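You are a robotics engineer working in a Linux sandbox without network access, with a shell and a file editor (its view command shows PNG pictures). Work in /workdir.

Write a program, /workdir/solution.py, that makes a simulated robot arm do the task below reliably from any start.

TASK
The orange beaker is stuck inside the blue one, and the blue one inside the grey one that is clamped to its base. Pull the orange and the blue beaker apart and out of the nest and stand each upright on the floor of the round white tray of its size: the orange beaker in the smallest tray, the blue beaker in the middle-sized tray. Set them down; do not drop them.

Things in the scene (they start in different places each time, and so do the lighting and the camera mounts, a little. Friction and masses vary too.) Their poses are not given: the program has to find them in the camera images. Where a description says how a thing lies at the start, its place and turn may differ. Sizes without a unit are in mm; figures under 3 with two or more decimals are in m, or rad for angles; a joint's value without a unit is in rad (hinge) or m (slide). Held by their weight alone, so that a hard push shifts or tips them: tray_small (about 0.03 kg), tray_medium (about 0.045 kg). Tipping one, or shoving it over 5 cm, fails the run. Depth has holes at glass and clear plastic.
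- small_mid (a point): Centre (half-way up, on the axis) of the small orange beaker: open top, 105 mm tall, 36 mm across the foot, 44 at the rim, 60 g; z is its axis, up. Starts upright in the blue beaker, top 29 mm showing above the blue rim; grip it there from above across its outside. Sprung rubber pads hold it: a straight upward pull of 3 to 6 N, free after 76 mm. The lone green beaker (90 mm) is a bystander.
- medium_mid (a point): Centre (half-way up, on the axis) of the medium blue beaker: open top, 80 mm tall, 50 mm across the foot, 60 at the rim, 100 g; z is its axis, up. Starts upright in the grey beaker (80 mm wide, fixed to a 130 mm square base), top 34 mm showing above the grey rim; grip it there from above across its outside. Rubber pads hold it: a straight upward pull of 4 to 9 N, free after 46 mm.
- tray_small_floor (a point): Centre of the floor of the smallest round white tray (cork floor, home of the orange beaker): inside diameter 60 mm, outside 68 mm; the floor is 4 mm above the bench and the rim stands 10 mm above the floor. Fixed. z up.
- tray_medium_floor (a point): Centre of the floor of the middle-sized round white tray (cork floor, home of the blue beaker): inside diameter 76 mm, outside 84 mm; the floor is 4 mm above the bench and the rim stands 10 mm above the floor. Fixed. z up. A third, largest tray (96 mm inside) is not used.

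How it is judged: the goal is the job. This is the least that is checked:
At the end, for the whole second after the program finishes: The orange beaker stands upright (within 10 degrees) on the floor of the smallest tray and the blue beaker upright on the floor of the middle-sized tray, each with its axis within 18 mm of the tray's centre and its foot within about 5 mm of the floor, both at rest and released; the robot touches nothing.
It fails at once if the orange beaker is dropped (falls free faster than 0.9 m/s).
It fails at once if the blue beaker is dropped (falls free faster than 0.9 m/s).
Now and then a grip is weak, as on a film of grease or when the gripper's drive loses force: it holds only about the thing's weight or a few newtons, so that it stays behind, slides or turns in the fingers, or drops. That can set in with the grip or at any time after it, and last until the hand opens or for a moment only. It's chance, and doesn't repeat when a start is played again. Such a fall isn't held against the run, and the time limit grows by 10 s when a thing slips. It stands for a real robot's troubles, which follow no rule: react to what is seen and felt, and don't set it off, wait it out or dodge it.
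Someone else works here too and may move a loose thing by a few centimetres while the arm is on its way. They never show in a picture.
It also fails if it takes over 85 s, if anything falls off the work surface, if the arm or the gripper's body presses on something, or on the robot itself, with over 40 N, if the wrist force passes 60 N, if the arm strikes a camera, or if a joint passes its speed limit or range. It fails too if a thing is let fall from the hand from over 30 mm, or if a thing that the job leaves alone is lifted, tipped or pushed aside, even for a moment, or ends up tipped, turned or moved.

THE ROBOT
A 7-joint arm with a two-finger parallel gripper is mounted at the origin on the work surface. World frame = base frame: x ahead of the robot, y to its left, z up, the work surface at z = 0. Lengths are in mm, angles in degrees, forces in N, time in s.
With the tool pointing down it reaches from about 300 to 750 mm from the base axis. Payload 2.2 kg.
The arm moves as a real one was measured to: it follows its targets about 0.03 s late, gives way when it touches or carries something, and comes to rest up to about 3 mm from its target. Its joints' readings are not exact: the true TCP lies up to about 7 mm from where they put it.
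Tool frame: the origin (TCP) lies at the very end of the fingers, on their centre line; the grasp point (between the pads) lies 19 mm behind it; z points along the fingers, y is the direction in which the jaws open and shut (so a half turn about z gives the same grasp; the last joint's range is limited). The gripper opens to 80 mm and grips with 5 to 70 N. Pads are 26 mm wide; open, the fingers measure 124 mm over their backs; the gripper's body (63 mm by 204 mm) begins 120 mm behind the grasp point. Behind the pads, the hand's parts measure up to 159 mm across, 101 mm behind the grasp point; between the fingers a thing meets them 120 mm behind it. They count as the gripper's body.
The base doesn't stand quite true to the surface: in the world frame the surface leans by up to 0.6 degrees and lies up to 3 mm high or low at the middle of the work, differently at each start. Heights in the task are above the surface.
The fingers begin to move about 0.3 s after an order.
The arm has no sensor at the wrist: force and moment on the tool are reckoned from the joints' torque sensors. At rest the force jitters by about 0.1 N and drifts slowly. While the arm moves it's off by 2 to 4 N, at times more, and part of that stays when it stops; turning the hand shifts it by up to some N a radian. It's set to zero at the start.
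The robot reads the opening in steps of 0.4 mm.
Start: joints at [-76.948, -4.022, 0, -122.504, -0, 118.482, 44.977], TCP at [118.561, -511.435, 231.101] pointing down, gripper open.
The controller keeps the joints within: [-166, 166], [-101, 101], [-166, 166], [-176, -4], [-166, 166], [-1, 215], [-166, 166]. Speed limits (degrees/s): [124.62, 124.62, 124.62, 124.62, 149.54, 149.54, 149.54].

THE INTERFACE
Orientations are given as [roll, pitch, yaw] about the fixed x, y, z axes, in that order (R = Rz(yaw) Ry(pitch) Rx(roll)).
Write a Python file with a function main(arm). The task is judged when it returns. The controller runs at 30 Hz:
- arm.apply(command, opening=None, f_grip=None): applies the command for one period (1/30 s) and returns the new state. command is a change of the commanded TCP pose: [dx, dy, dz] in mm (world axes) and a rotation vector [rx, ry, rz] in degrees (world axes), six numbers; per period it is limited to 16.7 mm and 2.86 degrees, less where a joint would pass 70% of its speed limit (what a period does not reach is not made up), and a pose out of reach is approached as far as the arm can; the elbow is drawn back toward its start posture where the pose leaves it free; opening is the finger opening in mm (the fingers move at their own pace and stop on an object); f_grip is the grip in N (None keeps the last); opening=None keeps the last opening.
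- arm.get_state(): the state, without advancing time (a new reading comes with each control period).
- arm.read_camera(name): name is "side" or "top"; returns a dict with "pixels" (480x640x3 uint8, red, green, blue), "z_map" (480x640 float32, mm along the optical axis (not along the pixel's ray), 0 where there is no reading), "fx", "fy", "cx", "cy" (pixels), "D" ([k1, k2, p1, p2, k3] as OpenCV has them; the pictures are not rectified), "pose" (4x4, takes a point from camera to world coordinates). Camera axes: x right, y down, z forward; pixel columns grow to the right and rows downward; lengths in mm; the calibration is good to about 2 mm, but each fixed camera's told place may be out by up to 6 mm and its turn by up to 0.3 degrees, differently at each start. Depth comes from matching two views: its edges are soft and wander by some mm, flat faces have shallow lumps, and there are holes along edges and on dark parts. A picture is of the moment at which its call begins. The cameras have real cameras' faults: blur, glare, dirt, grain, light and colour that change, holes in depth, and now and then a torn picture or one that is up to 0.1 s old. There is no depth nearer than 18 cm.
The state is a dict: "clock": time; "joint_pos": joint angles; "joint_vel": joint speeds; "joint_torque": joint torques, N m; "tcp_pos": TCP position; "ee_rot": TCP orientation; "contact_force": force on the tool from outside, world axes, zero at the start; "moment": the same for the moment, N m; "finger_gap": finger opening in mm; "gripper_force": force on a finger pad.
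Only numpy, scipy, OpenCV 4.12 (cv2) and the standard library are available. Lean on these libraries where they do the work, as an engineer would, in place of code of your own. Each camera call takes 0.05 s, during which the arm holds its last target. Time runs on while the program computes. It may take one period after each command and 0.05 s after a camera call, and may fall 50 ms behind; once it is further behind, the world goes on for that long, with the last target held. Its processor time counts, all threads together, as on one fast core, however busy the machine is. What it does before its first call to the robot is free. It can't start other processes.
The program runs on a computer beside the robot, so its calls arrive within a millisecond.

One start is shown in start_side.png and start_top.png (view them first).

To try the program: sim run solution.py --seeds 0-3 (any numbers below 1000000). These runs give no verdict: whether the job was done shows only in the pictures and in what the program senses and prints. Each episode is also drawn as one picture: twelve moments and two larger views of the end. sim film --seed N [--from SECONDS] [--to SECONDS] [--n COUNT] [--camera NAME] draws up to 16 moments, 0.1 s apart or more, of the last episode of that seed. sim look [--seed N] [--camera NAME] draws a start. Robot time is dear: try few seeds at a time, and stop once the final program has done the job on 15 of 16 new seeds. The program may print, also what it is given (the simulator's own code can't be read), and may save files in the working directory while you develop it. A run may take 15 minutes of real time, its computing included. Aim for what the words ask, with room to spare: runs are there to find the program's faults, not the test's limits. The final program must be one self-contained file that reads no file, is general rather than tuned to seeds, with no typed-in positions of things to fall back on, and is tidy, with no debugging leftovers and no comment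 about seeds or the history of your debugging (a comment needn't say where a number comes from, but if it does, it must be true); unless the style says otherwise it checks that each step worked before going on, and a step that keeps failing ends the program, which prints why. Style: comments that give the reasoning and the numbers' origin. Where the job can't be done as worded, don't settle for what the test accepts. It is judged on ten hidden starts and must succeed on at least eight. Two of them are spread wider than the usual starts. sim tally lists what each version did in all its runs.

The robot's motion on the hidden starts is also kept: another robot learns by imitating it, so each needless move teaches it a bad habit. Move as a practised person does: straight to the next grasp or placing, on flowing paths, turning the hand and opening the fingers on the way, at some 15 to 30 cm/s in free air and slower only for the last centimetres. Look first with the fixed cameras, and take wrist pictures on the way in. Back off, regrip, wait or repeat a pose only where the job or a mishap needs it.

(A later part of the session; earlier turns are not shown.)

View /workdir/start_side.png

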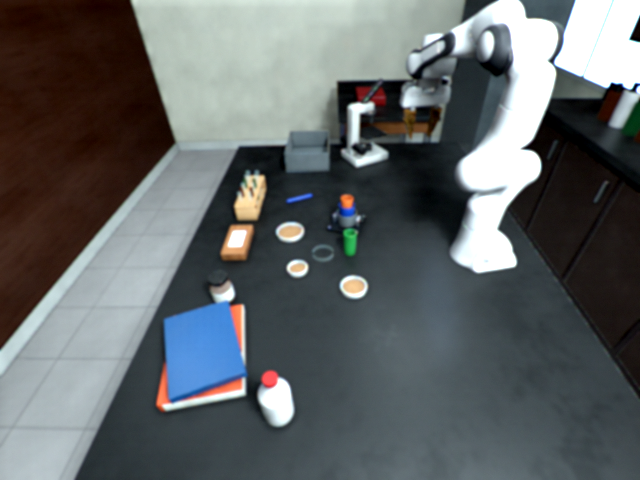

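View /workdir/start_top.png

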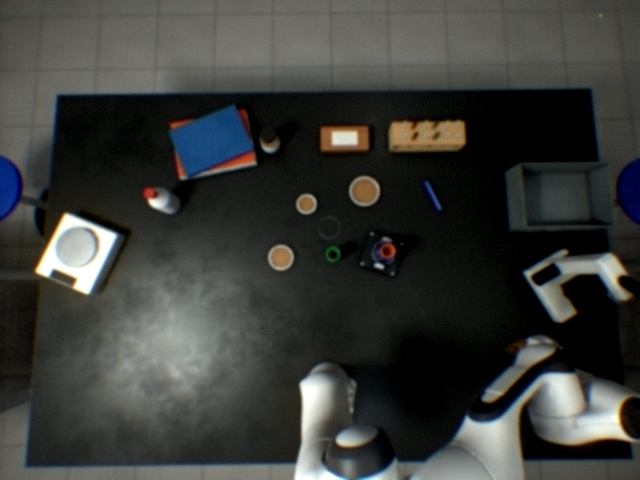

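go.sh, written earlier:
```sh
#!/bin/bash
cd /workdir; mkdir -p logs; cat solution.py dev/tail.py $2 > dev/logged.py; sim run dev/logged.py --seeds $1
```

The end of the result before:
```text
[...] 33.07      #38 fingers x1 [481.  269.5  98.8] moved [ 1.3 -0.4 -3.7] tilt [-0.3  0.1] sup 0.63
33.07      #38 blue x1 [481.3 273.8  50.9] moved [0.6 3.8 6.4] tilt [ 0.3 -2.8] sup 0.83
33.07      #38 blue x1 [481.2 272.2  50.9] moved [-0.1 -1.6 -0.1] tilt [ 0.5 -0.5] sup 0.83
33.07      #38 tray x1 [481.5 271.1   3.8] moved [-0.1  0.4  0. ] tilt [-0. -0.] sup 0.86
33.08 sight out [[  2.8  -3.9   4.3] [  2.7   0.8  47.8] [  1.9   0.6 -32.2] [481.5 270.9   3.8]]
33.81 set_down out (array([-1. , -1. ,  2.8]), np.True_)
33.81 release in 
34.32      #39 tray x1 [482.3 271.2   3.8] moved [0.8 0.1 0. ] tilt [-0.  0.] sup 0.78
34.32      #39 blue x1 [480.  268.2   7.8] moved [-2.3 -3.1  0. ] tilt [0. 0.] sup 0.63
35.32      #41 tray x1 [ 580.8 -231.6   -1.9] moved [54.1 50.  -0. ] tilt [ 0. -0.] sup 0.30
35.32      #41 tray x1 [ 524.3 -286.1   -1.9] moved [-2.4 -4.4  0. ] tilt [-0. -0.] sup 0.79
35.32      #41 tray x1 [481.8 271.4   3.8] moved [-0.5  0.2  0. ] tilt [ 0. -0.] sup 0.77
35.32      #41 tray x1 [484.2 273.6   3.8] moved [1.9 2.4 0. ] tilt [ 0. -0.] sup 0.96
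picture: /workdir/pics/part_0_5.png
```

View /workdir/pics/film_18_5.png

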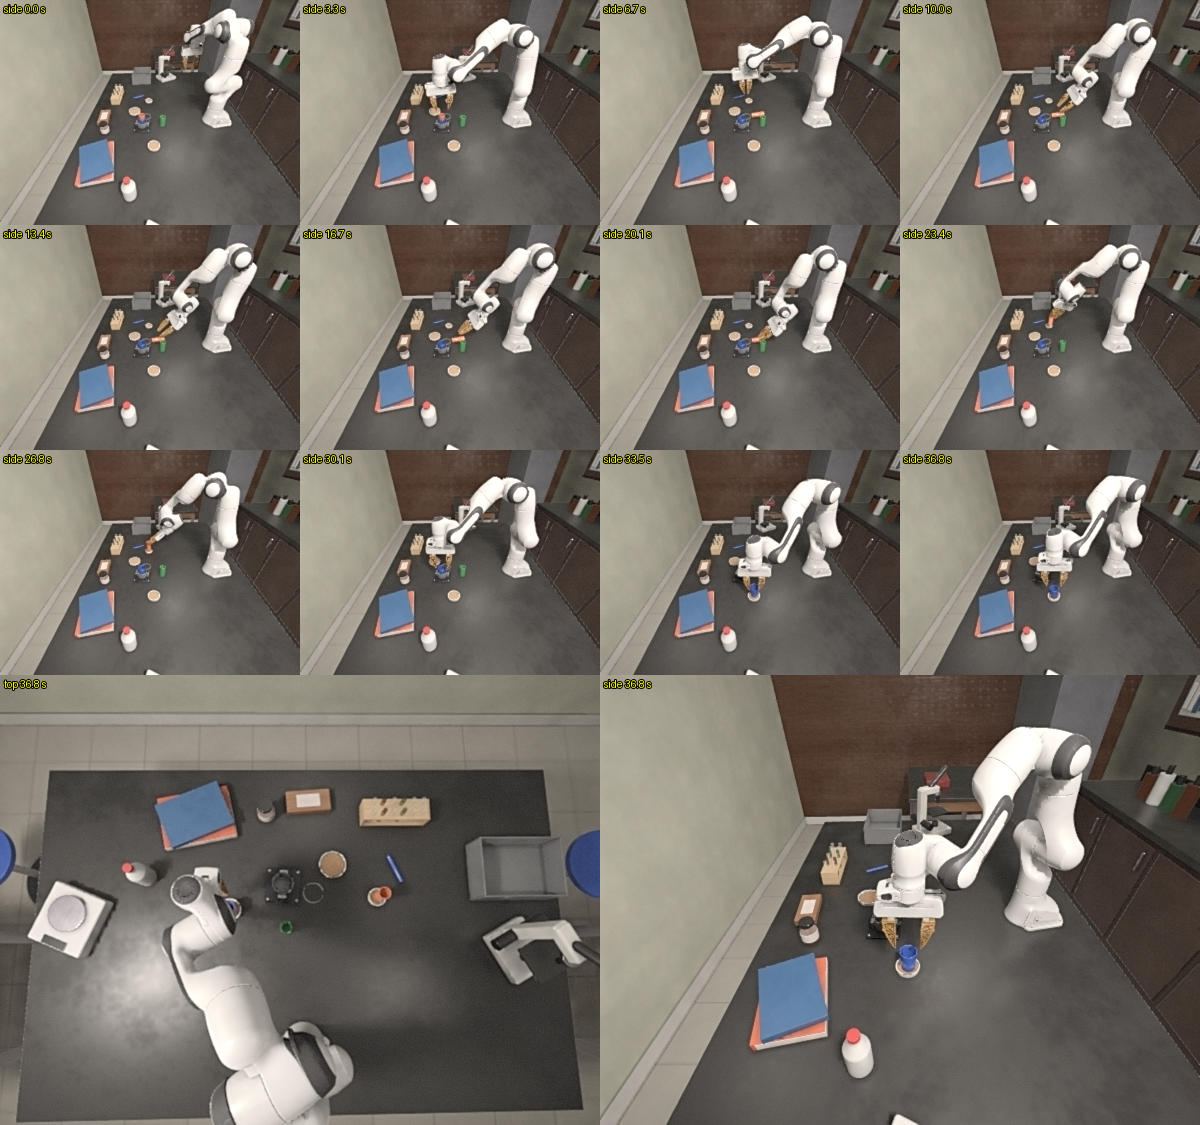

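```bash
cd /workdir; L=logs/r_1799226005389858057; python3 dev/tr.py $L 10.8 12.1 2; echo; python3 dev/tr.py $L 15.4 16.4 2;echo; python3 dev/tr.py $L 19.6 20.8 2; sim run dev/touch.py --seeds 5-6; python3 dev/show.py $L 2 3 10 18 26 30 33 34 37 38
```

View /workdir/pics/a.png

```text
10.80 [  0.    0.  -51.5] [430.6 -52.7  29.3] [ 179.9   44.6 -168.6] [-0.8 -2.5  2.7] 21 80.0 0.0
10.87 [  0.   0. -35.] [430.8 -52.6  25.8] [ 179.9   44.6 -168.6] [-0.1 -3.3  1.7] 21 80.0 0.0
10.93 [  0.    0.  -18.5] [430.9 -52.7  23.6] [ 179.9   44.6 -168.6] [-0.5 -3.4  1.2] 21 80.0 0.0
11.10 [ 0.   0.  -6.5] [431.4 -53.   22.9] [ 180.    44.7 -168.5] [ 0.4 -3.   0.9] 21 67.7 0.0
11.17 [ 0.  0. -1.] [431.4 -53.1  23. ] [ 180.    44.7 -168.5] [ 0.2 -3.   0.7] 21 60.9 0.0
11.23 [0. 0. 0.] [431.4 -53.   22.9] [ 180.    44.7 -168.5] [ 0.3 -3.2  0.7] 21 54.5 0.0
11.30 [0. 0. 0.] [431.4 -53.1  22.9] [ 180.    44.7 -168.5] [ 0.3 -3.1  0.7] 21 47.8 0.0
11.37 [0. 0. 0.] [431.4 -53.1  22.9] [ 180.    44.7 -168.6] [ 0.4 -2.9  0.4] 21 41.0 0.7
11.43 [0. 0. 0.] [431.4 -53.2  22.9] [ 180.    44.7 -168.5] [ 0.3 -2.9  0.4] 21 37.0 34.8
11.50 [0. 0. 0.] [431.4 -53.2  22.9] [ 180.    44.7 -168.5] [ 0.2 -2.9  0.2] 21 37.0 34.8
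11.77 [0.  0.  3.5] [431.9 -53.2  23.3] [ 180.    44.7 -168.6] [-0.2 -2.1  1. ] 21 38.6 3.9
11.83 [ 0.   0.  18.6] [432.  -53.3  23.3] [ 180.    44.7 -168.6] [-0.2 -2.1  0.8] 21 38.6 3.9
11.90 [ 0.   0.  47.6] [432.3 -53.5  23.9] [-180.    44.8 -168.5] [-0.4 -1.9 -0.5] 21 38.2 3.9
11.97 [ 0.   0.  84.4] [433.2 -54.7  26.8] [-179.8   44.9 -168.5] [-0.7 -1.8  2.4] 21 36.2 3.6
12.03 [  0.    0.  118.4] [434.6 -55.7  33.5] [-179.6   45.1 -168.5] [ 0.5 -3.4 -1. ] 21 31.8 3.8
12.10 [  0.   0. 140.] [434.4 -56.2  42.3] [-179.6   45.  -168.4] [ 0.5 -2.9 -1.2] 80 24.3 0.0

15.42 [ 0.   0.  -0.5] [430.4 -53.4  22.3] [ 180.    45.  -170.2] [-1.3 -2.4  0.4] 21 57.7 0.0
15.48 [0. 0. 0.] [430.3 -53.6  22.3] [ 180.    45.  -170.2] [-1.3 -2.2  0.6] 21 50.9 0.0
15.55 [0. 0. 0.] [430.3 -53.9  22.3] [ 180.    45.  -170.2] [-1.2 -2.6  0.6] 21 44.2 0.0
15.62 [0. 0. 0.] [430.3 -54.1  22.3] [-180.    45.  -170.2] [-1. -2. -0.] 21 37.8 11.0
15.68 [0. 0. 0.] [430.3 -54.2  22.3] [-180.    45.  -170.2] [-1.  -2.5  0.2] 21 33.8 37.5
15.75 [0. 0. 0.] [430.3 -54.2  22.4] [-180.    45.  -170.2] [-1.1 -2.5  0.3] 21 33.8 37.5
16.01 [0.  0.  3.5] [430.7 -54.1  22.6] [-180.    45.1 -170.2] [-0.8 -1.7  0.2] 21 40.6 1.2
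16.07 [ 0.   0.  18.6] [430.8 -54.   22.6] [-180.    45.1 -170.2] [-0.9 -1.7  0.1] 21 40.6 1.2
16.14 [ 0.   0.  47.6] [431.2 -54.1  23.3] [-179.9   45.1 -170.1] [-1.3 -2.7 -0.9] 21 40.2 1.2
16.21 [ 0.   0.  84.4] [431.9 -54.8  26. ] [-179.8   45.2 -170.1] [ 0.2 -2.6 -1.3] 21 38.6 1.3
16.27 [  0.    0.  118.4] [432.6 -55.5  32.1] [-179.7   45.2 -170.1] [ 0.2 -1.9 -1.1] 21 34.2 1.2
16.34 [  0.    0.  140.8] [433.1 -56.   41.3] [-179.6   45.3 -170.1] [ 0.1 -4.4 -2.3] 21 26.7 0.0

19.61 [ 0.   0.  -0.3] [430.3 -52.9  22.5] [ 180.    44.8 -171.3] [ 1.5 -3.7  1.6] 21 57.7 0.0
19.68 [0. 0. 0.] [430.3 -53.2  22.5] [-180.    44.8 -171.3] [ 1.5 -3.4  1.6] 21 50.9 0.0
19.74 [0. 0. 0.] [430.2 -53.4  22.5] [-180.    44.8 -171.3] [ 1.9 -3.3  2.2] 21 44.2 0.0
19.81 [0. 0. 0.] [430.2 -53.4  22.5] [-180.    44.8 -171.3] [ 1.8 -3.4  2. ] 21 37.8 10.5
19.88 [0. 0. 0.] [430.2 -53.2  22.5] [-180.    44.8 -171.3] [ 1.2 -3.4  1.9] 21 33.8 37.0
19.94 [0. 0. 0.] [430.2 -53.2  22.5] [-180.    44.8 -171.3] [ 1.3 -3.6  1.9] 21 33.8 37.0
20.21 [0.  0.  3.5] [430.2 -53.2  22.5] [-180.    44.8 -171.3] [ 1.2 -3.5  1.9] 21 33.8 37.0
20.27 [ 0.   0.  18.6] [430.2 -53.2  22.5] [-180.    44.8 -171.3] [ 1.2 -3.6  1.7] 21 33.8 37.0
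20.34 [ 0.   0.  47.6] [430.7 -53.3  23.2] [-179.9   44.9 -171.2] [-0.1 -3.6  0. ] 21 33.8 36.9
20.41 [ 0.   0.  84.4] [431.4 -53.9  25.8] [-179.8   45.  -171.3] [ 0.1 -3.6 -1.7] 21 33.8 36.9
20.48 [  0.    0.  118.4] [431.9 -54.6  31.5] [-179.7   45.  -171.2] [ 0.2 -2.5 -2. ] 21 33.8 36.9
20.54 [  0.    0.  140.8] [432.4 -55.1  40.7] [-179.6   45.  -171.2] [ 0.8 -4.1 -1.4] 21 33.8 36.9
20.61 [  0.    0.  149.3] [432.7 -55.4  51.9] [-179.5   45.1 -171.2] [-0.4 -3.6 -1.4] 21 33.8 36.9
20.68 [  0.   0. 150.] [432.6 -55.2  63.2] [-179.4   45.2 -171.1] [-0.8 -3.  -0.8] 21 33.8 36.9
20.74 [  0.   0. 150.] [432.4 -54.8  73.6] [-179.4   45.2 -171.1] [ 0.4 -3.3  0.4] 21 33.8 36.9
seed 5: ran (9.57 s)
  peaks (forces smoothed over 0.04 s; joint_speed as a share of its limit): {'wrist_N': 5.88, 'joint_speed': 0.44}
seed 6: ran (9.2 s)
  peaks (forces smoothed over 0.04 s; joint_speed as a share of its limit): {'wrist_N': 7.6, 'joint_speed': 0.42}
seed 5 drawn, picture: /workdir/pics/film_20_5.png
seed 6 drawn, picture: /workdir/pics/film_20_6.png
2 run
```

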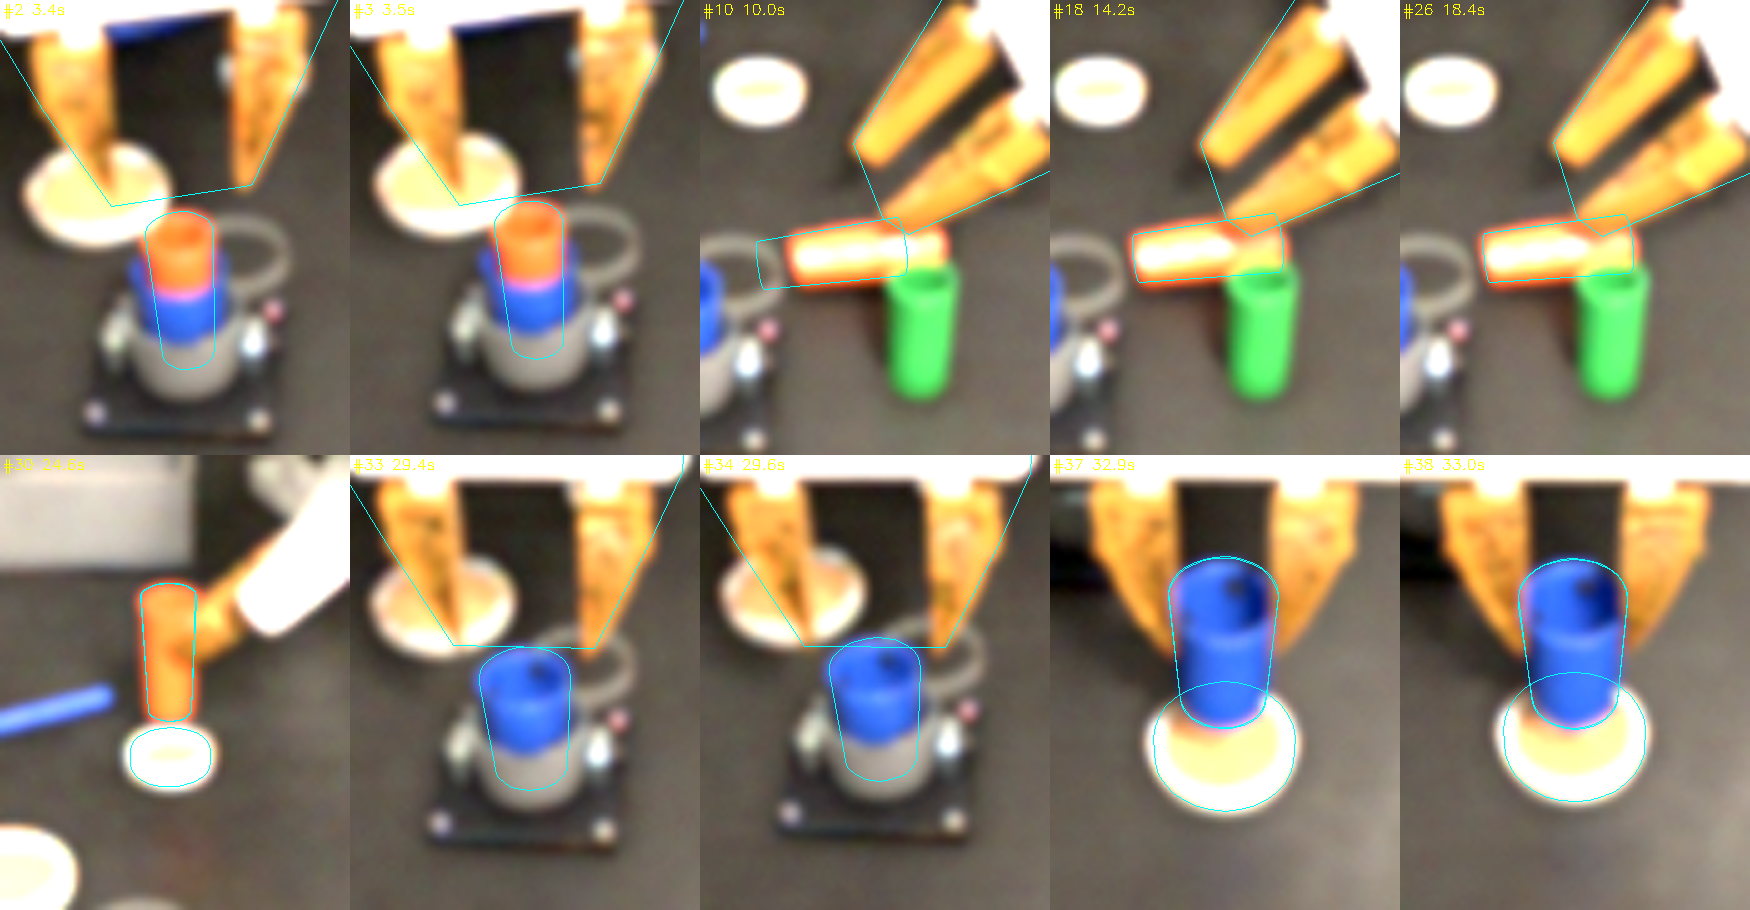

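```bash
cd /workdir; cat > dev/t8.py <<'E'
import sys,glob,pickle,time;sys.path.insert(0,'.');sys.path.insert(0,'dev')
import solution as S
from solution import *
from rep import load
cv2.setNumThreads(1);np.set_printoptions(precision=1,suppress=True,linewidth=220)
G=[]
for f in sorted(glob.glob('data/t_*')):
    log,pics=pickle.load(open(f,'rb'));w=Bench(View('side',pics[0][2]));s=pics[5][1]
    G.append((-w.height(s['tcp_pos']),[(st,c) for n,st,c in pics[1:]]))
for n in sorted(glob.glob('old/*.pkl')+glob.glob('logs/*.pkl')):
    L=load(n[:-4]);G.append((0,[L['pics'][k-1][1:] for k,t,ti,*_ in L['fits'] if ti==FINGER_TINT and abs(L['pics'][k-1][1]['ee_rot'][1])<5]))
fe=S.find_edges
def run(name,bz=-140,colour=1,bodycol=True,bx=21):
    print(name)
    for z,fr in G:
        o=[]
        for st,c in fr:
            R=Rotation.from_euler('xyz',st['ee_rot'],degrees=True).as_matrix()
            sh=hand_shapes(st['finger_gap'],-1);sh[2]=Solid(np.array([(x,y,zz) for x in(-bx,bx) for y in(-100,100) for zz in(bz,-200)]),low=-180)
            def f(view,image,uvz,normals,span):
                a,b,h=fe(view,image,uvz,normals,span);b[0]*=colour
                if not bodycol:
                    n=len(sh[2].outline(view,st['tcp_pos'],R)[0]);b[0,-n:]=0
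                return a,b,h
            S.find_edges=f
            r=fit([View('side',c)],FINGER_TINT,sh,st['tcp_pos']+[0,-5,0],R,reach=20);o.append(r.pos[2]-st['tcp_pos'][2]-z)
        print('  ','%.1f'%z,np.array(o))
run('now');run('no body colour',bodycol=False);run('depth only',colour=0);
E
OMP_NUM_THREADS=1 python3 dev/t8.py
```

```text
now
   -2.5 [2.3 3.  1.4 4.2 4.  1.3 1.2]
   -2.7 [ 0.3  0.3  1.1  1.3 -0.2  0.8 -0. ]
   -1.1 [ 0.2 -0.1 -0.7  0.6  1.6  1.7 -0.9]
   4.7 [2.  3.  2.1 3.4 2.7 2.8 3.1]
   3.7 [-2.9 -2.  -2.6 -3.3  0.9 -0.4 -0.2]
   0.0 [6.4 3.4 7.4 6.8 4.6 3.1]
   0.0 [7.8 7.8 7.  8.3]
   0.0 [0.4 0.5 0.8 1.3]
   0.0 [-2.6 -1.6 -1.9 -1.7]
   0.0 [ 0.5 -1.   0.5  1.6 -0.3  1.3]
   0.0 [6.4 4.9 3.2 2.6]
   0.0 [7.9 6.9 7.8 7.1]
no body colour
   -2.5 [2.2 3.1 1.7 4.1 3.9 1.3 1.2]
   -2.7 [ 0.2  0.2  1.2  1.  -0.2  0.8 -0.2]
   -1.1 [ 0.2 -0.1 -0.3  0.9  1.5  2.  -0.7]
   4.7 [2.3 3.7 2.6 3.7 2.6 2.9 2.5]
   3.7 [-2.9 -2.  -2.6 -3.4  2.  -0.2  0. ]
   0.0 [6.8 5.  7.4 6.9 4.8 4.1]
   0.0 [7.1 6.9 6.7 7.6]
   0.0 [0.2 0.3 0.6 1.1]
   0.0 [-2.7 -1.5 -1.8 -1.8]
   0.0 [ 0.4 -0.8  0.3  0.7 -0.2  1.4]
   0.0 [6.8 5.6 3.1 2.6]
   0.0 [7.1 7.1 8.3 7.4]
depth only
   -2.5 [2.9 2.7 3.  5.2 6.3 2.3 2.1]
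   -2.7 [1.3 0.7 3.4 2.7 1.8 2.7 2.1]
   -1.1 [0.7 1.7 0.9 1.9 2.7 4.7 2.9]
   4.7 [2.8 4.9 1.3 3.8 1.8 2.9 2.6]
   3.7 [-1.3 -0.2 -0.3  1.3  4.3  1.   1.9]
   0.0 [6.2 6.  6.8 6.7 5.5 5.7]
   0.0 [8.2 8.5 9.1 9.7]
   0.0 [3.5 3.  2.1 2.8]
   0.0 [-1.   0.8  0.  -0.2]
   0.0 [ 0.3 -0.5  0.7  2.   0.5  1.8]
   0.0 [5.7 5.2 6.  6.6]
   0.0 [6.  7.3 8.5 7.3]
```

```bash
cd /workdir; python3 - <<'E'
import sys;sys.path.insert(0,'dev');from ed import edit
edit(
("for z in (-140, -200)","for z in (-141.5, -200)"),
("the rounded body were fitted to pictures. The body hides the fingers' rear top corners.","the rounded body were fitted to pictures. Against touches of the bench, in light from dim to\n    glaring, the tips' height then reads true to about 4 mm. The body hides the rear top corners."),
("GRIP_MARGIN = 8     # fingertips stay this far above the next beaker's rim","GRIP_MARGIN = 10    # fingertips stay this far above the next beaker's rim: twice the height error"),
("grip depth (26)","grip depth (24)"),
("ATTEMPTS = 4\n","ATTEMPTS = 4\nGRIPS = 8           # weak grips can come several in a row, and each adds 10 s to the time allowed\n"),
('''        for _ in range(ATTEMPTS):
            try:
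                self.pick''','''        for _ in range(GRIPS):
            try:
                self.pick'''),
("failed {ATTEMPTS} times","failed {GRIPS} times"),
('''        nested = self.scene.is_nested(beaker, foot)
        found = fit([view], beaker.tint, beaker_shape(beaker, nested), foot, rot,
                    slack=(2, 2, 1) if nested else 20, reach=0 if nested else 35)
''','''        if self.scene.is_nested(beaker, foot):
            found = fit([view], beaker.tint, beaker_shape(beaker, nested=True), foot, slack=(2, 2, 1))
        else:
            # A loose beaker is most likely where it was, but may have rolled or been moved.
            found = max((fit([view], beaker.tint, beaker_shape(beaker), foot, rot, slack=20, reach=reach)
                         for reach in (0, 35)), key=lambda f: f.support)
'''),
('''            for patch in sorted(self.patches(points, mask), key=len, reverse=True)[:3]:
                found, score = self.fit_patch(order, beaker, patch)
                if score > 0.45:
                    return Pose(found.pos, found.rot)
''','''            largest = sorted(self.patches(points, mask), key=len)[-3:]
            found, score = max((self.fit_patch(order, beaker, patch) for patch in largest),
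                               key=lambda pair: pair[1], default=(None, 0))
            if score > 0.45:
                return Pose(found.pos, found.rot)
'''),
)
E
mv logs/* old/; (cat dev/drop.py; echo "DROP_WHICH=35;DROP_SPEED=1.5") > dev/d2.py; dev/go.sh 6-8 dev/d2.py;  dev/go.sh 9-11 dev/d1.py
```

```text
seed 6: ran (34.93 s, 3.53 s of it while the program computed)
  peaks (forces smoothed over 0.04 s; joint_speed as a share of its limit): {'wrist_N': 14.97, 'joint_speed': 0.51}
  printed:
    letting go at 11.5667
    12.3 s, blue beaker: the beaker slipped out of the fingers.
    16.1 s, blue beaker: a finger came down on something.
    18.3 s, blue beaker: a finger came down on something.
    20.4 s, blue beaker: a finger came down on something.
    23.5 s, blue beaker: a finger came down on something.
    Done: both beakers are seen standing in their trays.
    logs/r_1799226173820026537 end 33.6333
seed 7: ran (25.76 s, 1.66 s of it while the program computed)
  peaks (forces smoothed over 0.04 s; joint_speed as a share of its limit): {'wrist_N': 7.41, 'joint_speed': 0.53}
  printed:
    letting go at 13.0667
    13.8 s, blue beaker: the beaker slipped out of the fingers.
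    Done: both beakers are seen standing in their trays.
    logs/r_1799226151440236890 end 24.4583
seed 8: ran (25.62 s, 0.85 s of it while the program computed)
  peaks (forces smoothed over 0.04 s; joint_speed as a share of its limit): {'wrist_N': 8.33, 'joint_speed': 0.54}; upsets: ['tray_small was moved 16 mm at 7.1 s']
  printed:
    letting go at 12.3833
    13.1 s, blue beaker: the beaker slipped out of the fingers.
    Done: both beakers are seen standing in their trays.
    logs/r_1799226150110301129 end 24.3167
seed 6 drawn, picture: /workdir/pics/film_23_6.png
seed 7 drawn, picture: /workdir/pics/film_23_7.png
seed 8 drawn, picture: /workdir/pics/film_23_8.png
3 run
seed 9: ran (26.18 s, 1.15 s of it while the program computed)
  peaks (forces smoothed over 0.04 s; joint_speed as a share of its limit): {'wrist_N': 7.77, 'joint_speed': 0.48}; upsets: ['tray_small was moved 22 mm at 2.3 s']
  printed:
    letting go at 5.5333
    6.2 s, orange beaker: the beaker slipped out of the fingers.
    Done: both beakers are seen standing in their trays.
    logs/r_1799226226154266890 end 24.8833
seed 10: ran (11.7 s, 1.3 s of it while the program computed)
  peaks (forces smoothed over 0.04 s; joint_speed as a share of its limit): {'wrist_N': 5.02, 'joint_speed': 0.52}
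  printed:
    letting go at 4.2333
    4.9 s, orange beaker: the beaker slipped out of the fingers.
    9.8 s, orange beaker: the tray is out of reach with this grip.
    9.8 s, orange beaker: the tray is out of reach with this grip.
    9.8 s, orange beaker: the tray is out of reach with this grip.
    9.8 s, orange beaker: the tray is out of reach with this grip.
    Stopped: the orange beaker, still in the hand, cannot be set down.
    logs/r_1799226202957192438 end 10.4
seed 11: ran (26.47 s, 1.01 s of it while the program computed)
  peaks (forces smoothed over 0.04 s; joint_speed as a share of its limit): {'wrist_N': 10.79, 'joint_speed': 0.52}
  printed:
    letting go at 5.1417
    5.8 s, orange beaker: the beaker slipped out of the fingers.
    Done: both beakers are seen standing in their trays.
    logs/r_1799226230217098076 end 25.175
seed 9 drawn, picture: /workdir/pics/film_26_9.png
seed 10 drawn, picture: /workdir/pics/film_26_10.png
seed 11 drawn, picture: /workdir/pics/film_26_11.png
3 run
```

```bash
cd /workdir; for L in logs/r_1799226173820026537 logs/r_1799226202957192438; do python3 dev/rep.py $L | grep -v ' x2 '| grep -v 'tray x1' | cut -c1-170 | sed -n '/recover/,$p'; done; grep -c . /dev/null; for L in logs/*.pkl; do python3 dev/rep.py ${L%.pkl} | grep -E 'search out|set_down out|logs'; done; python3 dev/tr.py logs/r_1799226173820026537 15.6 16.2 2; python3 dev/tr.py logs/r_1799226202957192438 9 9.9 6
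```

View /workdir/pics/film_23_6.png

View /workdir/pics/film_26_10.png

```text
12.27 recover in 
13.00 search out (array([485.9, -20.5,  29.1]), array([-0.5, -0.9,  0.1]))
13.20 search out (array([483.8, -20.2,  20.6]), array([-0.5, -0.8,  0.2]))
13.60 search out (array([483.1, -21.1,  31.9]), array([-0.4, -0.9,  0. ]))
14.06 search out (array([486. , -22.5,  27.3]), array([-0.5, -0.8,  0.1]))
14.31 search out (array([485.6, -20.9,  27.8]), array([-0.5, -0.9,  0.1]))
14.31 pick in 
15.91      #27 blue x1 [485.3 -18.5  26.9] moved [-0.2  2.4 -0.8] tilt [-28.  -49.6] sup 0.48
15.91      #27 blue x1 [466.7 -48.1  34.4] moved [-18.8 -27.1   6.6] tilt [-28.  -49.6] sup 0.39
15.91      #27 fingers x1 [455.2 -65.2  92.4] moved [-4.6 -2.9 -1.4] tilt [22.6 40.6] sup 0.72
16.02      #28 blue x1 [485.8 -20.3  26.5] moved [ 0.2  0.7 -1.3] tilt [-28.  -49.6] sup 0.56
16.02      #28 blue x1 [485.7 -20.1  26.5] moved [ 0.2  0.8 -1.3] tilt [-28.  -49.6] sup 0.55
16.02      #28 fingers x1 [459.2 -64.9  89. ] moved [-3.9 -3.4 -1.3] tilt [22.9 40.8] sup 0.69
16.02 sight out [[ -2.6  -4.3   5.3] [485.7 -20.6  27.1]]
16.06 recover in 
16.87 search out (array([485.8, -20.2,  25.3]), array([-0.5, -0.9,  0.1]))
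17.12 search out (array([482.4, -21.7,  29.8]), array([-0.4, -0.9,  0.1]))
17.37 search out (array([482.2, -23.5,  31.5]), array([-0.4, -0.9,  0. ]))
17.37 pick in 
18.15      #35 blue x1 [483.5 -20.9  30.3] moved [ 1.3  2.5 -1.1] tilt [-25.2 -51.4] sup 0.57
18.15      #35 blue x1 [483.5 -20.5  30.2] moved [ 1.3  2.9 -1.3] tilt [-25.2 -51.4] sup 0.56
18.15      #35 fingers x1 [460.3 -66.2  89. ] moved [ 0.9  0.8 -1.4] tilt [20.9 43.4] sup 0.75
18.27      #36 blue x1 [483.5 -21.4  30.4] moved [ 1.3  2.1 -1.1] tilt [-25.2 -51.4] sup 0.68
18.27      #36 blue x1 [483.5 -21.4  30.1] moved [ 1.3  2.1 -1.3] tilt [-25.2 -51.4] sup 0.66
18.27      #36 fingers x1 [462.2 -67.2  90.3] moved [0.3 0.  0.1] tilt [21.3 43.5] sup 0.75
18.27 sight out [[ -2.   -3.9   4.6] [483.5 -21.2  30.4]]
18.30 recover in 
19.22 search out (array([483.2, -22.4,  28.7]), array([-0.4, -0.9,  0.1]))
19.58 search out (array([481.9, -22.3,  31.6]), array([-0.4, -0.9,  0. ]))
19.58 pick in 
20.30      #41 blue x1 [482.5 -18.8  28.9] moved [ 0.5  3.5 -2.7] tilt [-24.1 -51.9] sup 0.51
20.30      #41 blue x1 [481.9 -18.4  28.4] moved [-0.1  3.9 -3.2] tilt [-24.1 -51.9] sup 0.48
20.30      #41 fingers x1 [459.7 -67.1  95.5] moved [-0.2 -1.8  0.4] tilt [20.2 43.8] sup 0.70
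20.42      #42 blue x1 [482.7 -19.   30.3] moved [ 0.8  3.3 -1.4] tilt [-24.1 -51.9] sup 0.47
20.42      #42 blue x1 [483.1 -18.6  30.2] moved [ 1.1  3.7 -1.4] tilt [-24.1 -51.9] sup 0.45
20.42      #42 fingers x1 [461.9 -66.9  89.9] moved [-0.3 -1.3  0.6] tilt [20.4 44.1] sup 0.71
20.42 sight out [[ -2.3  -5.5   5.1] [481.9 -22.3  31.6]]
20.45 recover in 
21.37 search out (array([481.8, -23.3,  30.1]), array([-0.4, -0.9,  0.1]))
21.67 search out (array([448.4, -97.3,  36.9]), array([ 0.4,  0.9, -0.1]))
21.88 search out (array([482.9, -21.9,  30. ]), array([-0.4, -0.9,  0.1]))
22.24 search out (array([483. , -22.2,  31.5]), array([-0.4, -0.9, -0. ]))
22.24 pick in 
23.32      #51 blue x1 [482.5 -22.9  31.8] moved [-0.5 -0.7  0.3] tilt [-25.  -51.6] sup 0.52
23.32      #51 blue x1 [469.8 -45.4  37.7] moved [-13.1 -23.2   6.2] tilt [-25.  -51.6] sup 0.47
23.32      #51 fingers x1 [461.3 -61.9  91.2] moved [ 0.8  2.  -0.7] tilt [17.4 36.4] sup 0.76
23.43      #52 blue x1 [483.7 -19.4  31.8] moved [0.8 2.8 0.3] tilt [-25.  -51.6] sup 0.56
23.43      #52 blue x1 [470.6 -42.   36. ] moved [-12.4 -19.7   4.6] tilt [-25.  -51.6] sup 0.49
23.43      #52 fingers x1 [461.8 -64.4  82.5] moved [ 0.9  1.9 -0.5] tilt [17.6 36.6] sup 0.71
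23.43 sight out [[ -1.4  -3.5   4.5] [483.4 -20.8  31.6]]
23.47 recover in 
24.29 search out (array([481.2, -22.9,  31.1]), array([-0.4, -0.9,  0. ]))
24.50 search out (array([482.6, -23.3,  30.7]), array([-0.4, -0.9,  0. ]))
24.55 pick in 
25.43      #57 blue x1 [481.7 -19.   29.6] moved [-0.9  4.3 -1.1] tilt [-24.1 -51.9] sup 0.55
25.43      #57 blue x1 [481.6 -18.9  29.6] moved [-0.9  4.4 -1.1] tilt [-24.1 -51.9] sup 0.54
25.43      #57 fingers x1 [459.4 -69.8  90. ] moved [-0.6 -1.3 -0.3] tilt [20.  43.7] sup 0.78
25.55      #58 blue x1 [481.9 -19.1  29.6] moved [-0.7  4.2 -1.2] tilt [-24.1 -51.9] sup 0.45
25.55      #58 blue x1 [481.7 -18.7  29.5] moved [-0.9  4.6 -1.2] tilt [-24.1 -51.9] sup 0.45
25.55      #58 fingers x1 [461.1 -68.1  85.6] moved [-0.6 -0.8  0.2] tilt [20.  43.5] sup 0.72
25.55 sight out [[ -2.   -4.5   4.5] [482.6 -23.3  30.7]]
26.82 grip out (55.322, 34.71133257524343, array([ 0.6, -1. ,  3.3]), array([-2. , -4.5,  4.5]))
26.82 carry in 
30.92      #61 fingers x1 [ 471.7 -365.3  104.1] moved [-1.5  1.4  1.1] tilt [16.4 24.2] sup 0.62
30.92      #61 blue x1 [ 471.4 -362.6   50.1] moved [-1.9 -0.2 -5.2] tilt [-1.5  3.9] sup 0.69
30.92      #61 blue x1 [ 471.8 -359.5   51.7] moved [0.4 3.2 1.6] tilt [-1.9 -0. ] sup 0.68
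31.04      #62 fingers x1 [ 471.1 -365.5   99.4] moved [-2.7  0.8  2.5] tilt [16.4 24.2] sup 0.58
31.04      #62 blue x1 [ 472.7 -358.5   47.4] moved [-0.1  4.2 -3.2] tilt [-1.8 -3.3] sup 0.75
31.04      #62 blue x1 [ 471.9 -361.    46. ] moved [-0.8 -2.5 -1.4] tilt [-0.9 -0.1] sup 0.75
31.04 sight out [[  -4.1   -3.4    6.3] [ -23.1   -2.3   47.8] [  16.6   -4.3  -21.6] [ 469.7 -360.6    5. ]]
31.98 set_down out (array([-1.4, -0.4, -4.1]), np.True_)
31.98 release in 
32.49      #63 blue x1 [ 469.6 -360.6    9. ] moved [-1.   0.6  0. ] tilt [ 0. -0.] sup 0.62
4.93 recover in 
5.72 search out (array([ 458.7, -203.1,   18.9]), array([ 0.8, -0.7,  0. ]))
5.93 search out (array([ 464.2, -197. ,   19. ]), array([ 0.7, -0.7, -0. ]))
6.14 search out (array([ 461.6, -199.1,   19.3]), array([ 0.8, -0.7, -0. ]))
6.19 pick in 
8.37      #12 orange x1 [ 461.2 -198.    19.7] moved [-0.4  1.2  0.4] tilt [ 43.3 -37.5] sup 0.89
8.37      #12 orange x1 [ 461.2 -198.    19.7] moved [-0.4  1.2  0.4] tilt [ 43.3 -37.5] sup 0.89
8.37      #12 fingers x1 [ 508.6 -244.2   72.3] moved [-0.7 -4.4 -3.3] tilt [-30.5  26.9] sup 0.77
8.49      #13 orange x1 [ 461.8 -198.3   20. ] moved [0.2 0.8 0.8] tilt [ 43.3 -37.5] sup 0.92
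8.49      #13 orange x1 [ 460.5 -197.3   19.8] moved [-1.1  1.8  0.6] tilt [ 43.3 -37.5] sup 0.88
8.49      #13 fingers x1 [ 508.8 -245.2   65.3] moved [-0.8 -5.  -3.6] tilt [-30.6  26.9] sup 0.77
8.49 sight out [[  -2.    -2.6   -1.8] [ 461.5 -198.2   19.8]]
9.79 grip out (37.412, 34.91531853171182, array([-1.4, -0.6, -0.4]), array([-2. , -2.6, -1.8]))
9.79 carry in 
9.93 carry in 
10.07 carry in 
10.22 carry in 
0
logs/r_1799226150110301129
8.47 set_down out (array([ 0.2, -0.4,  3.1]), np.True_)
13.82 search out (array([629.5,  38.9,  28.7]), array([-0.6, -0.8,  0.1]))
14.08 search out (array([630.7,  38.3,  27.8]), array([-0.7, -0.7,  0.1]))
22.68 set_down out (array([-2. ,  0.3,  4.3]), np.True_)
logs/r_1799226151440236890
8.35 set_down out (array([-0.3, -1. ,  1.6]), np.True_)
14.66 search out (array([ 405.3, -334. ,   25.9]), array([ 1. , -0.1,  0. ]))
15.05 search out (array([ 395.5, -394.8,   23.3]), array([ 1. , -0.2,  0.1]))
15.27 search out (array([ 386.6, -427.5,   24.9]), array([ 1. , -0.3,  0. ]))
15.52 search out (array([ 384.1, -433.1,   24.3]), array([ 0.9, -0.3,  0.1]))
15.72 search out (array([ 382.1, -447.4,   27.4]), array([ 0.9, -0.3, -0. ]))
16.02 search out (array([ 382.4, -439.4,   25. ]), array([ 0.9, -0.3,  0. ]))
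16.23 search out (array([ 382.4, -442.9,   23.2]), array([ 1. , -0.3,  0.1]))
22.87 set_down out (array([-1.3, -0.1,  3.2]), np.True_)
logs/r_1799226173820026537
7.68 set_down out (array([-0.2, -1.2,  0.3]), np.True_)
13.00 search out (array([485.9, -20.5,  29.1]), array([-0.5, -0.9,  0.1]))
13.20 search out (array([483.8, -20.2,  20.6]), array([-0.5, -0.8,  0.2]))
13.60 search out (array([483.1, -21.1,  31.9]), array([-0.4, -0.9,  0. ]))
14.06 search out (array([486. , -22.5,  27.3]), array([-0.5, -0.8,  0.1]))
14.31 search out (array([485.6, -20.9,  27.8]), array([-0.5, -0.9,  0.1]))
16.87 search out (array([485.8, -20.2,  25.3]), array([-0.5, -0.9,  0.1]))
17.12 search out (array([482.4, -21.7,  29.8]), array([-0.4, -0.9,  0.1]))
17.37 search out (array([482.2, -23.5,  31.5]), array([-0.4, -0.9,  0. ]))
19.22 search out (array([483.2, -22.4,  28.7]), array([-0.4, -0.9,  0.1]))
19.58 search out (array([481.9, -22.3,  31.6]), array([-0.4, -0.9,  0. ]))
21.37 search out (array([481.8, -23.3,  30.1]), array([-0.4, -0.9,  0.1]))
21.67 search out (array([448.4, -97.3,  36.9]), array([ 0.4,  0.9, -0.1]))
21.88 search out (array([482.9, -21.9,  30. ]), array([-0.4, -0.9,  0.1]))
22.24 search out (array([483. , -22.2,  31.5]), array([-0.4, -0.9, -0. ]))
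24.29 search out (array([481.2, -22.9,  31.1]), array([-0.4, -0.9,  0. ]))
24.50 search out (array([482.6, -23.3,  30.7]), array([-0.4, -0.9,  0. ]))
31.98 set_down out (array([-1.4, -0.4, -4.1]), np.True_)
logs/r_1799226202957192438
5.72 search out (array([ 458.7, -203.1,   18.9]), array([ 0.8, -0.7,  0. ]))
5.93 search out (array([ 464.2, -197. ,   19. ]), array([ 0.7, -0.7, -0. ]))
6.14 search out (array([ 461.6, -199.1,   19.3]), array([ 0.8, -0.7, -0. ]))
logs/r_1799226226154266890
7.02 search out (array([ 374.1, -285.1,   13. ]), array([ 0.9, -0.5, -0. ]))
7.22 search out (array([ 363.1, -301.5,   12.6]), array([ 0.8, -0.6,  0. ]))
7.43 search out (array([ 357.1, -311.9,   13. ]), array([ 0.8, -0.6, -0. ]))
7.73 search out (array([ 352.5, -320.1,   12.2]), array([ 0.8, -0.6,  0. ]))
7.95 search out (array([ 352.8, -317.8,   11.8]), array([ 0.8, -0.6,  0. ]))
16.17 set_down out (array([-0.5, -0. ,  0.7]), np.True_)
23.32 set_down out (array([-0.8, -1.6,  0.6]), np.True_)
logs/r_1799226230217098076
6.59 search out (array([480.3,  17.1,  16.5]), array([0.1, 1. , 0.1]))
6.81 search out (array([460.1,  22.6,  17.7]), array([0.1, 1. , 0. ]))
7.06 search out (array([446.9,  22.2,  18.7]), array([0.1, 1. , 0. ]))
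7.32 search out (array([434.7,  20.6,  18.3]), array([0.1, 1. , 0. ]))
7.53 search out (array([437.1,  21.9,  17.1]), array([0.1, 1. , 0. ]))
15.72 set_down out (array([-0.5,  0.3, -1.2]), np.True_)
23.61 set_down out (array([-1.1, -1.3,  1.4]), np.True_)
15.62 [-28.   37.9 -68.9] [461.7 -66.8 109. ] [-178.7   51.  -116.2] [ 0.9 -1.6  4.7] 80 80.0 0.0
15.69 [-16.7  22.6 -91. ] [459.2 -64.9 103.7] [-179.5   52.8 -118.1] [ 2.2 -1.9  3.6] 80 80.0 0.0
15.76 [ -7.2   9.7 -99.4] [458.1 -63.7  96.9] [-179.9   53.7 -119.1] [-0.5 -0.7  4.2] 80 80.0 0.7
15.82 [ -1.7   2.3 -91.7] [458.  -61.9  90.2] [ 179.8   54.1 -119.4] [ 2.5 -2.4  4.2] 80 80.0 0.5
15.94 [   0.     0.  -117.5] [460.4 -60.   83.5] [ 179.5   54.6 -119.8] [-0.5 -2.2 13. ] 80 80.0 5.7
16.06 [  0.2   0.2 -30.8] [462.2 -61.7  83.4] [ 179.8   54.8 -119.6] [-1.6 -3.5 16.5] 80 80.0 6.9
16.12 [0.  0.  3.5] [462.2 -62.1  83.4] [ 179.9   54.8 -119.7] [-1.8 -3.4 16.8] 80 80.0 6.9
16.19 [ 0.   0.  15.7] [462.3 -61.8  83.6] [ 179.9   54.9 -119.6] [-1.2 -3.6 15.6] 80 80.0 6.4
9.03 [  0.1   0.9 -67.9] [ 511.3 -237.3   39.7] [180.   45.2 -40.8] [-0. -2.  3.] 21 80.0 0.0
9.22 [  0.   0. -33.] [ 510.1 -237.4   26. ] [-179.9   45.3  -40.8] [-1.2 -1.9 -0.4] 21 80.0 0.0
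9.53 [ 0.   0.  -0.7] [ 511.5 -237.7   24.2] [-179.9   45.1  -40.8] [-1.3 -0.6 -0.8] 21 57.7 0.0
9.72 [0. 0. 0.] [ 511.4 -237.9   24.1] [-179.9   45.1  -40.8] [-1.4 -0.6 -0.8] 21 37.8 29.0
```

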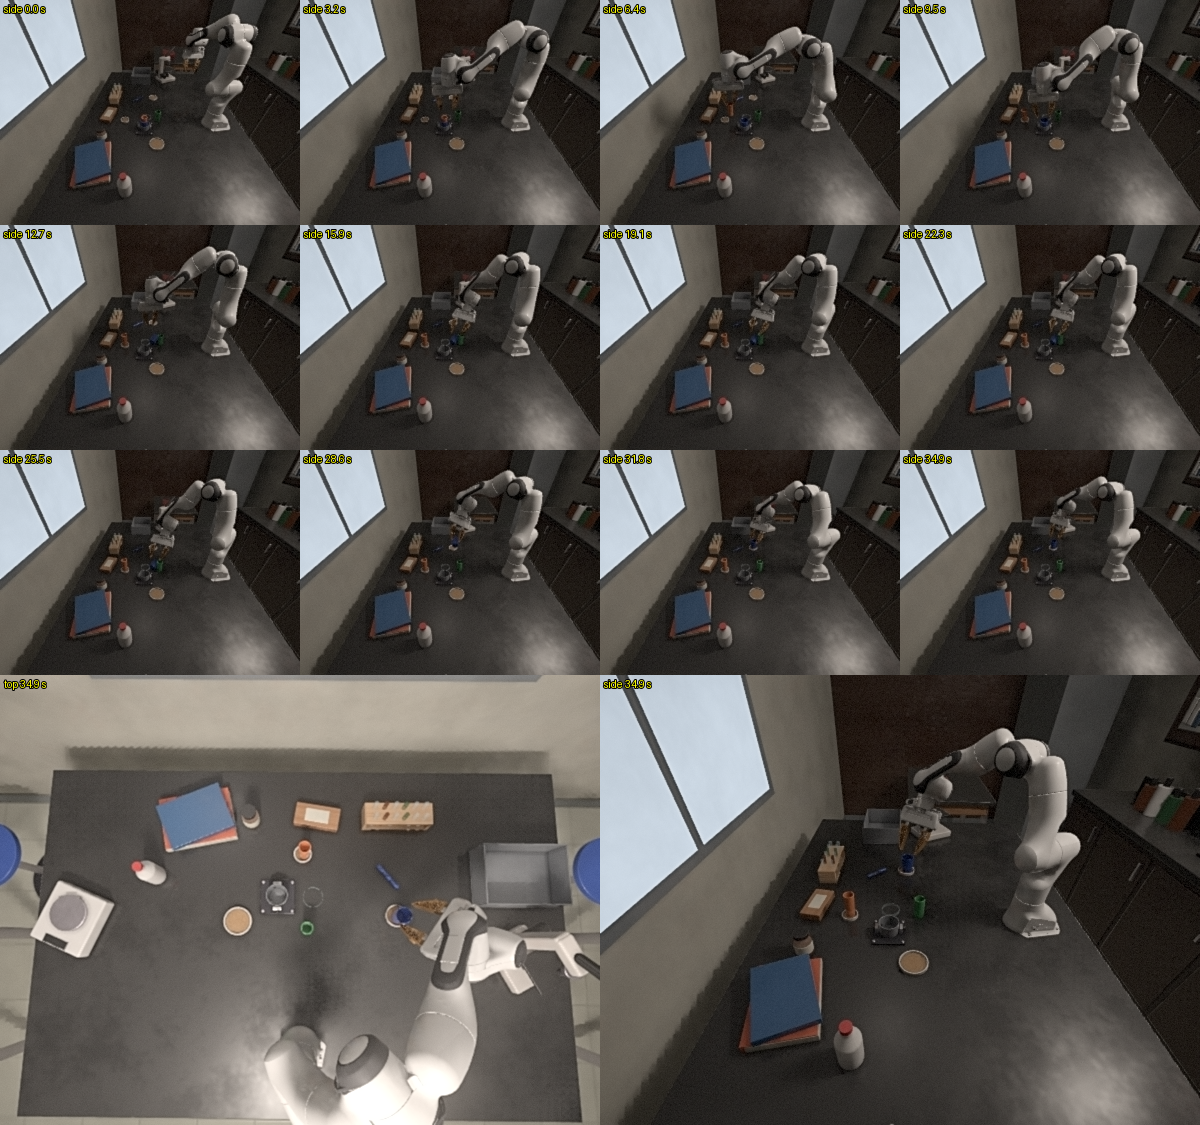

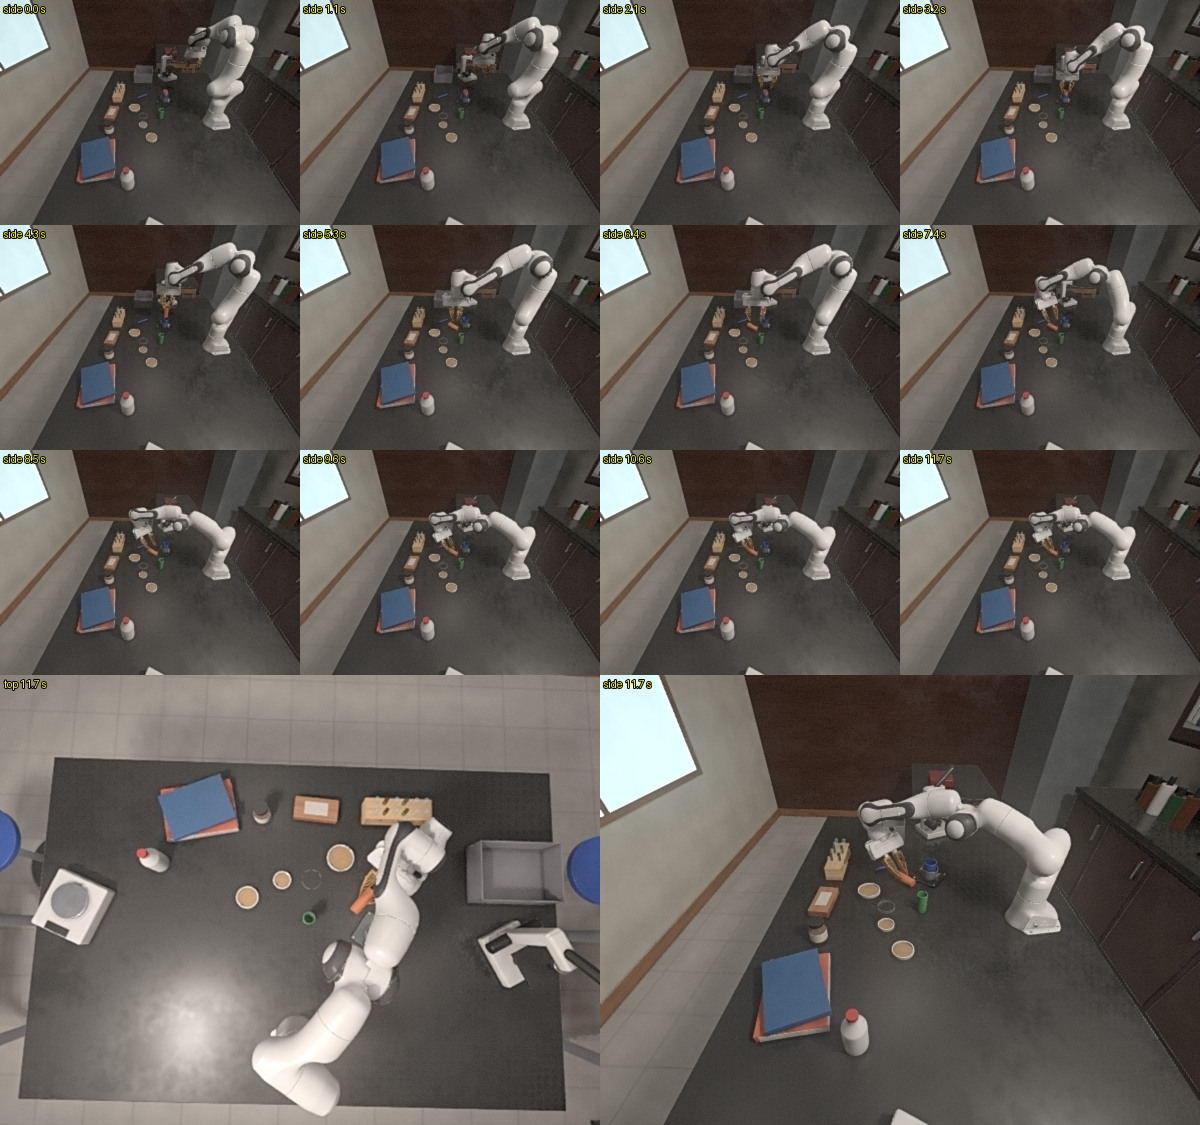

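```bash
cd /workdir; python3 - <<'E'
import pickle,glob,numpy as np
np.set_printoptions(precision=0,suppress=True,linewidth=200)
for n in sorted(glob.glob('logs/*.pkl')):
    L=pickle.load(open(n,'rb'));q=np.array([s['joint_pos'] for c,o,s in L['steps']]);print(n,q.min(0),q.max(0),q[-1])
    g=np.array([s['gripper_force'] for c,o,s in L['steps'] if o==80 and s['finger_gap']>76]);print('  pad force when open: nonzero',(g>0).sum(),g.max())
E
```

```text
logs/r_1799226150110301129.pkl [ -77.  -24.  -21. -146.  -13.  113.  -86.] [ 22.  32.  33. -91. 129. 177. 150.] [  11.   17.  -20. -125.  115.  170.  -72.]
  pad force when open: nonzero 0 0.0
logs/r_1799226151440236890.pkl [ -77.  -10.   -8. -134.  -10.   86. -103.] [ 22.  56.  22. -62.  39. 137. 154.] [ -67.   24.   17. -119.   39.  101. -100.]
  pad force when open: nonzero 0 0.0
logs/r_1799226173820026537.pkl [ -77.  -27.  -10. -149.   -6.   93.  -80.] [  7.  36.  35. -85.  69. 140. 135.] [ -60.   23.   11. -109.   30.  119.  -77.]
  pad force when open: nonzero 170 7.696664061077172
logs/r_1799226202957192438.pkl [ -77.  -13.    0. -141.   -0.   59.   45.] [-26.  72.  19. -33.   9. 139. 120.] [-32.  72.   6. -37.   4.  65.  58.]
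  pad force when open: nonzero 0 0.0
logs/r_1799226226154266890.pkl [ -77.   -8.   -1. -131.   -9.   68.  -91.] [ 13.  57.  20. -62.  22. 136. 116.] [  13.   19.    4. -111.   -2.  130.  -33.]
  pad force when open: nonzero 0 0.0
logs/r_1799226230217098076.pkl [ -77.  -11.   -9. -135.  -38.   97.  -88.] [  33.   31.   23. -102.   51.  144.  129.] [  26.    5.    8. -131.   -1.  137.  -13.]
  pad force when open: nonzero 0 0.0
```

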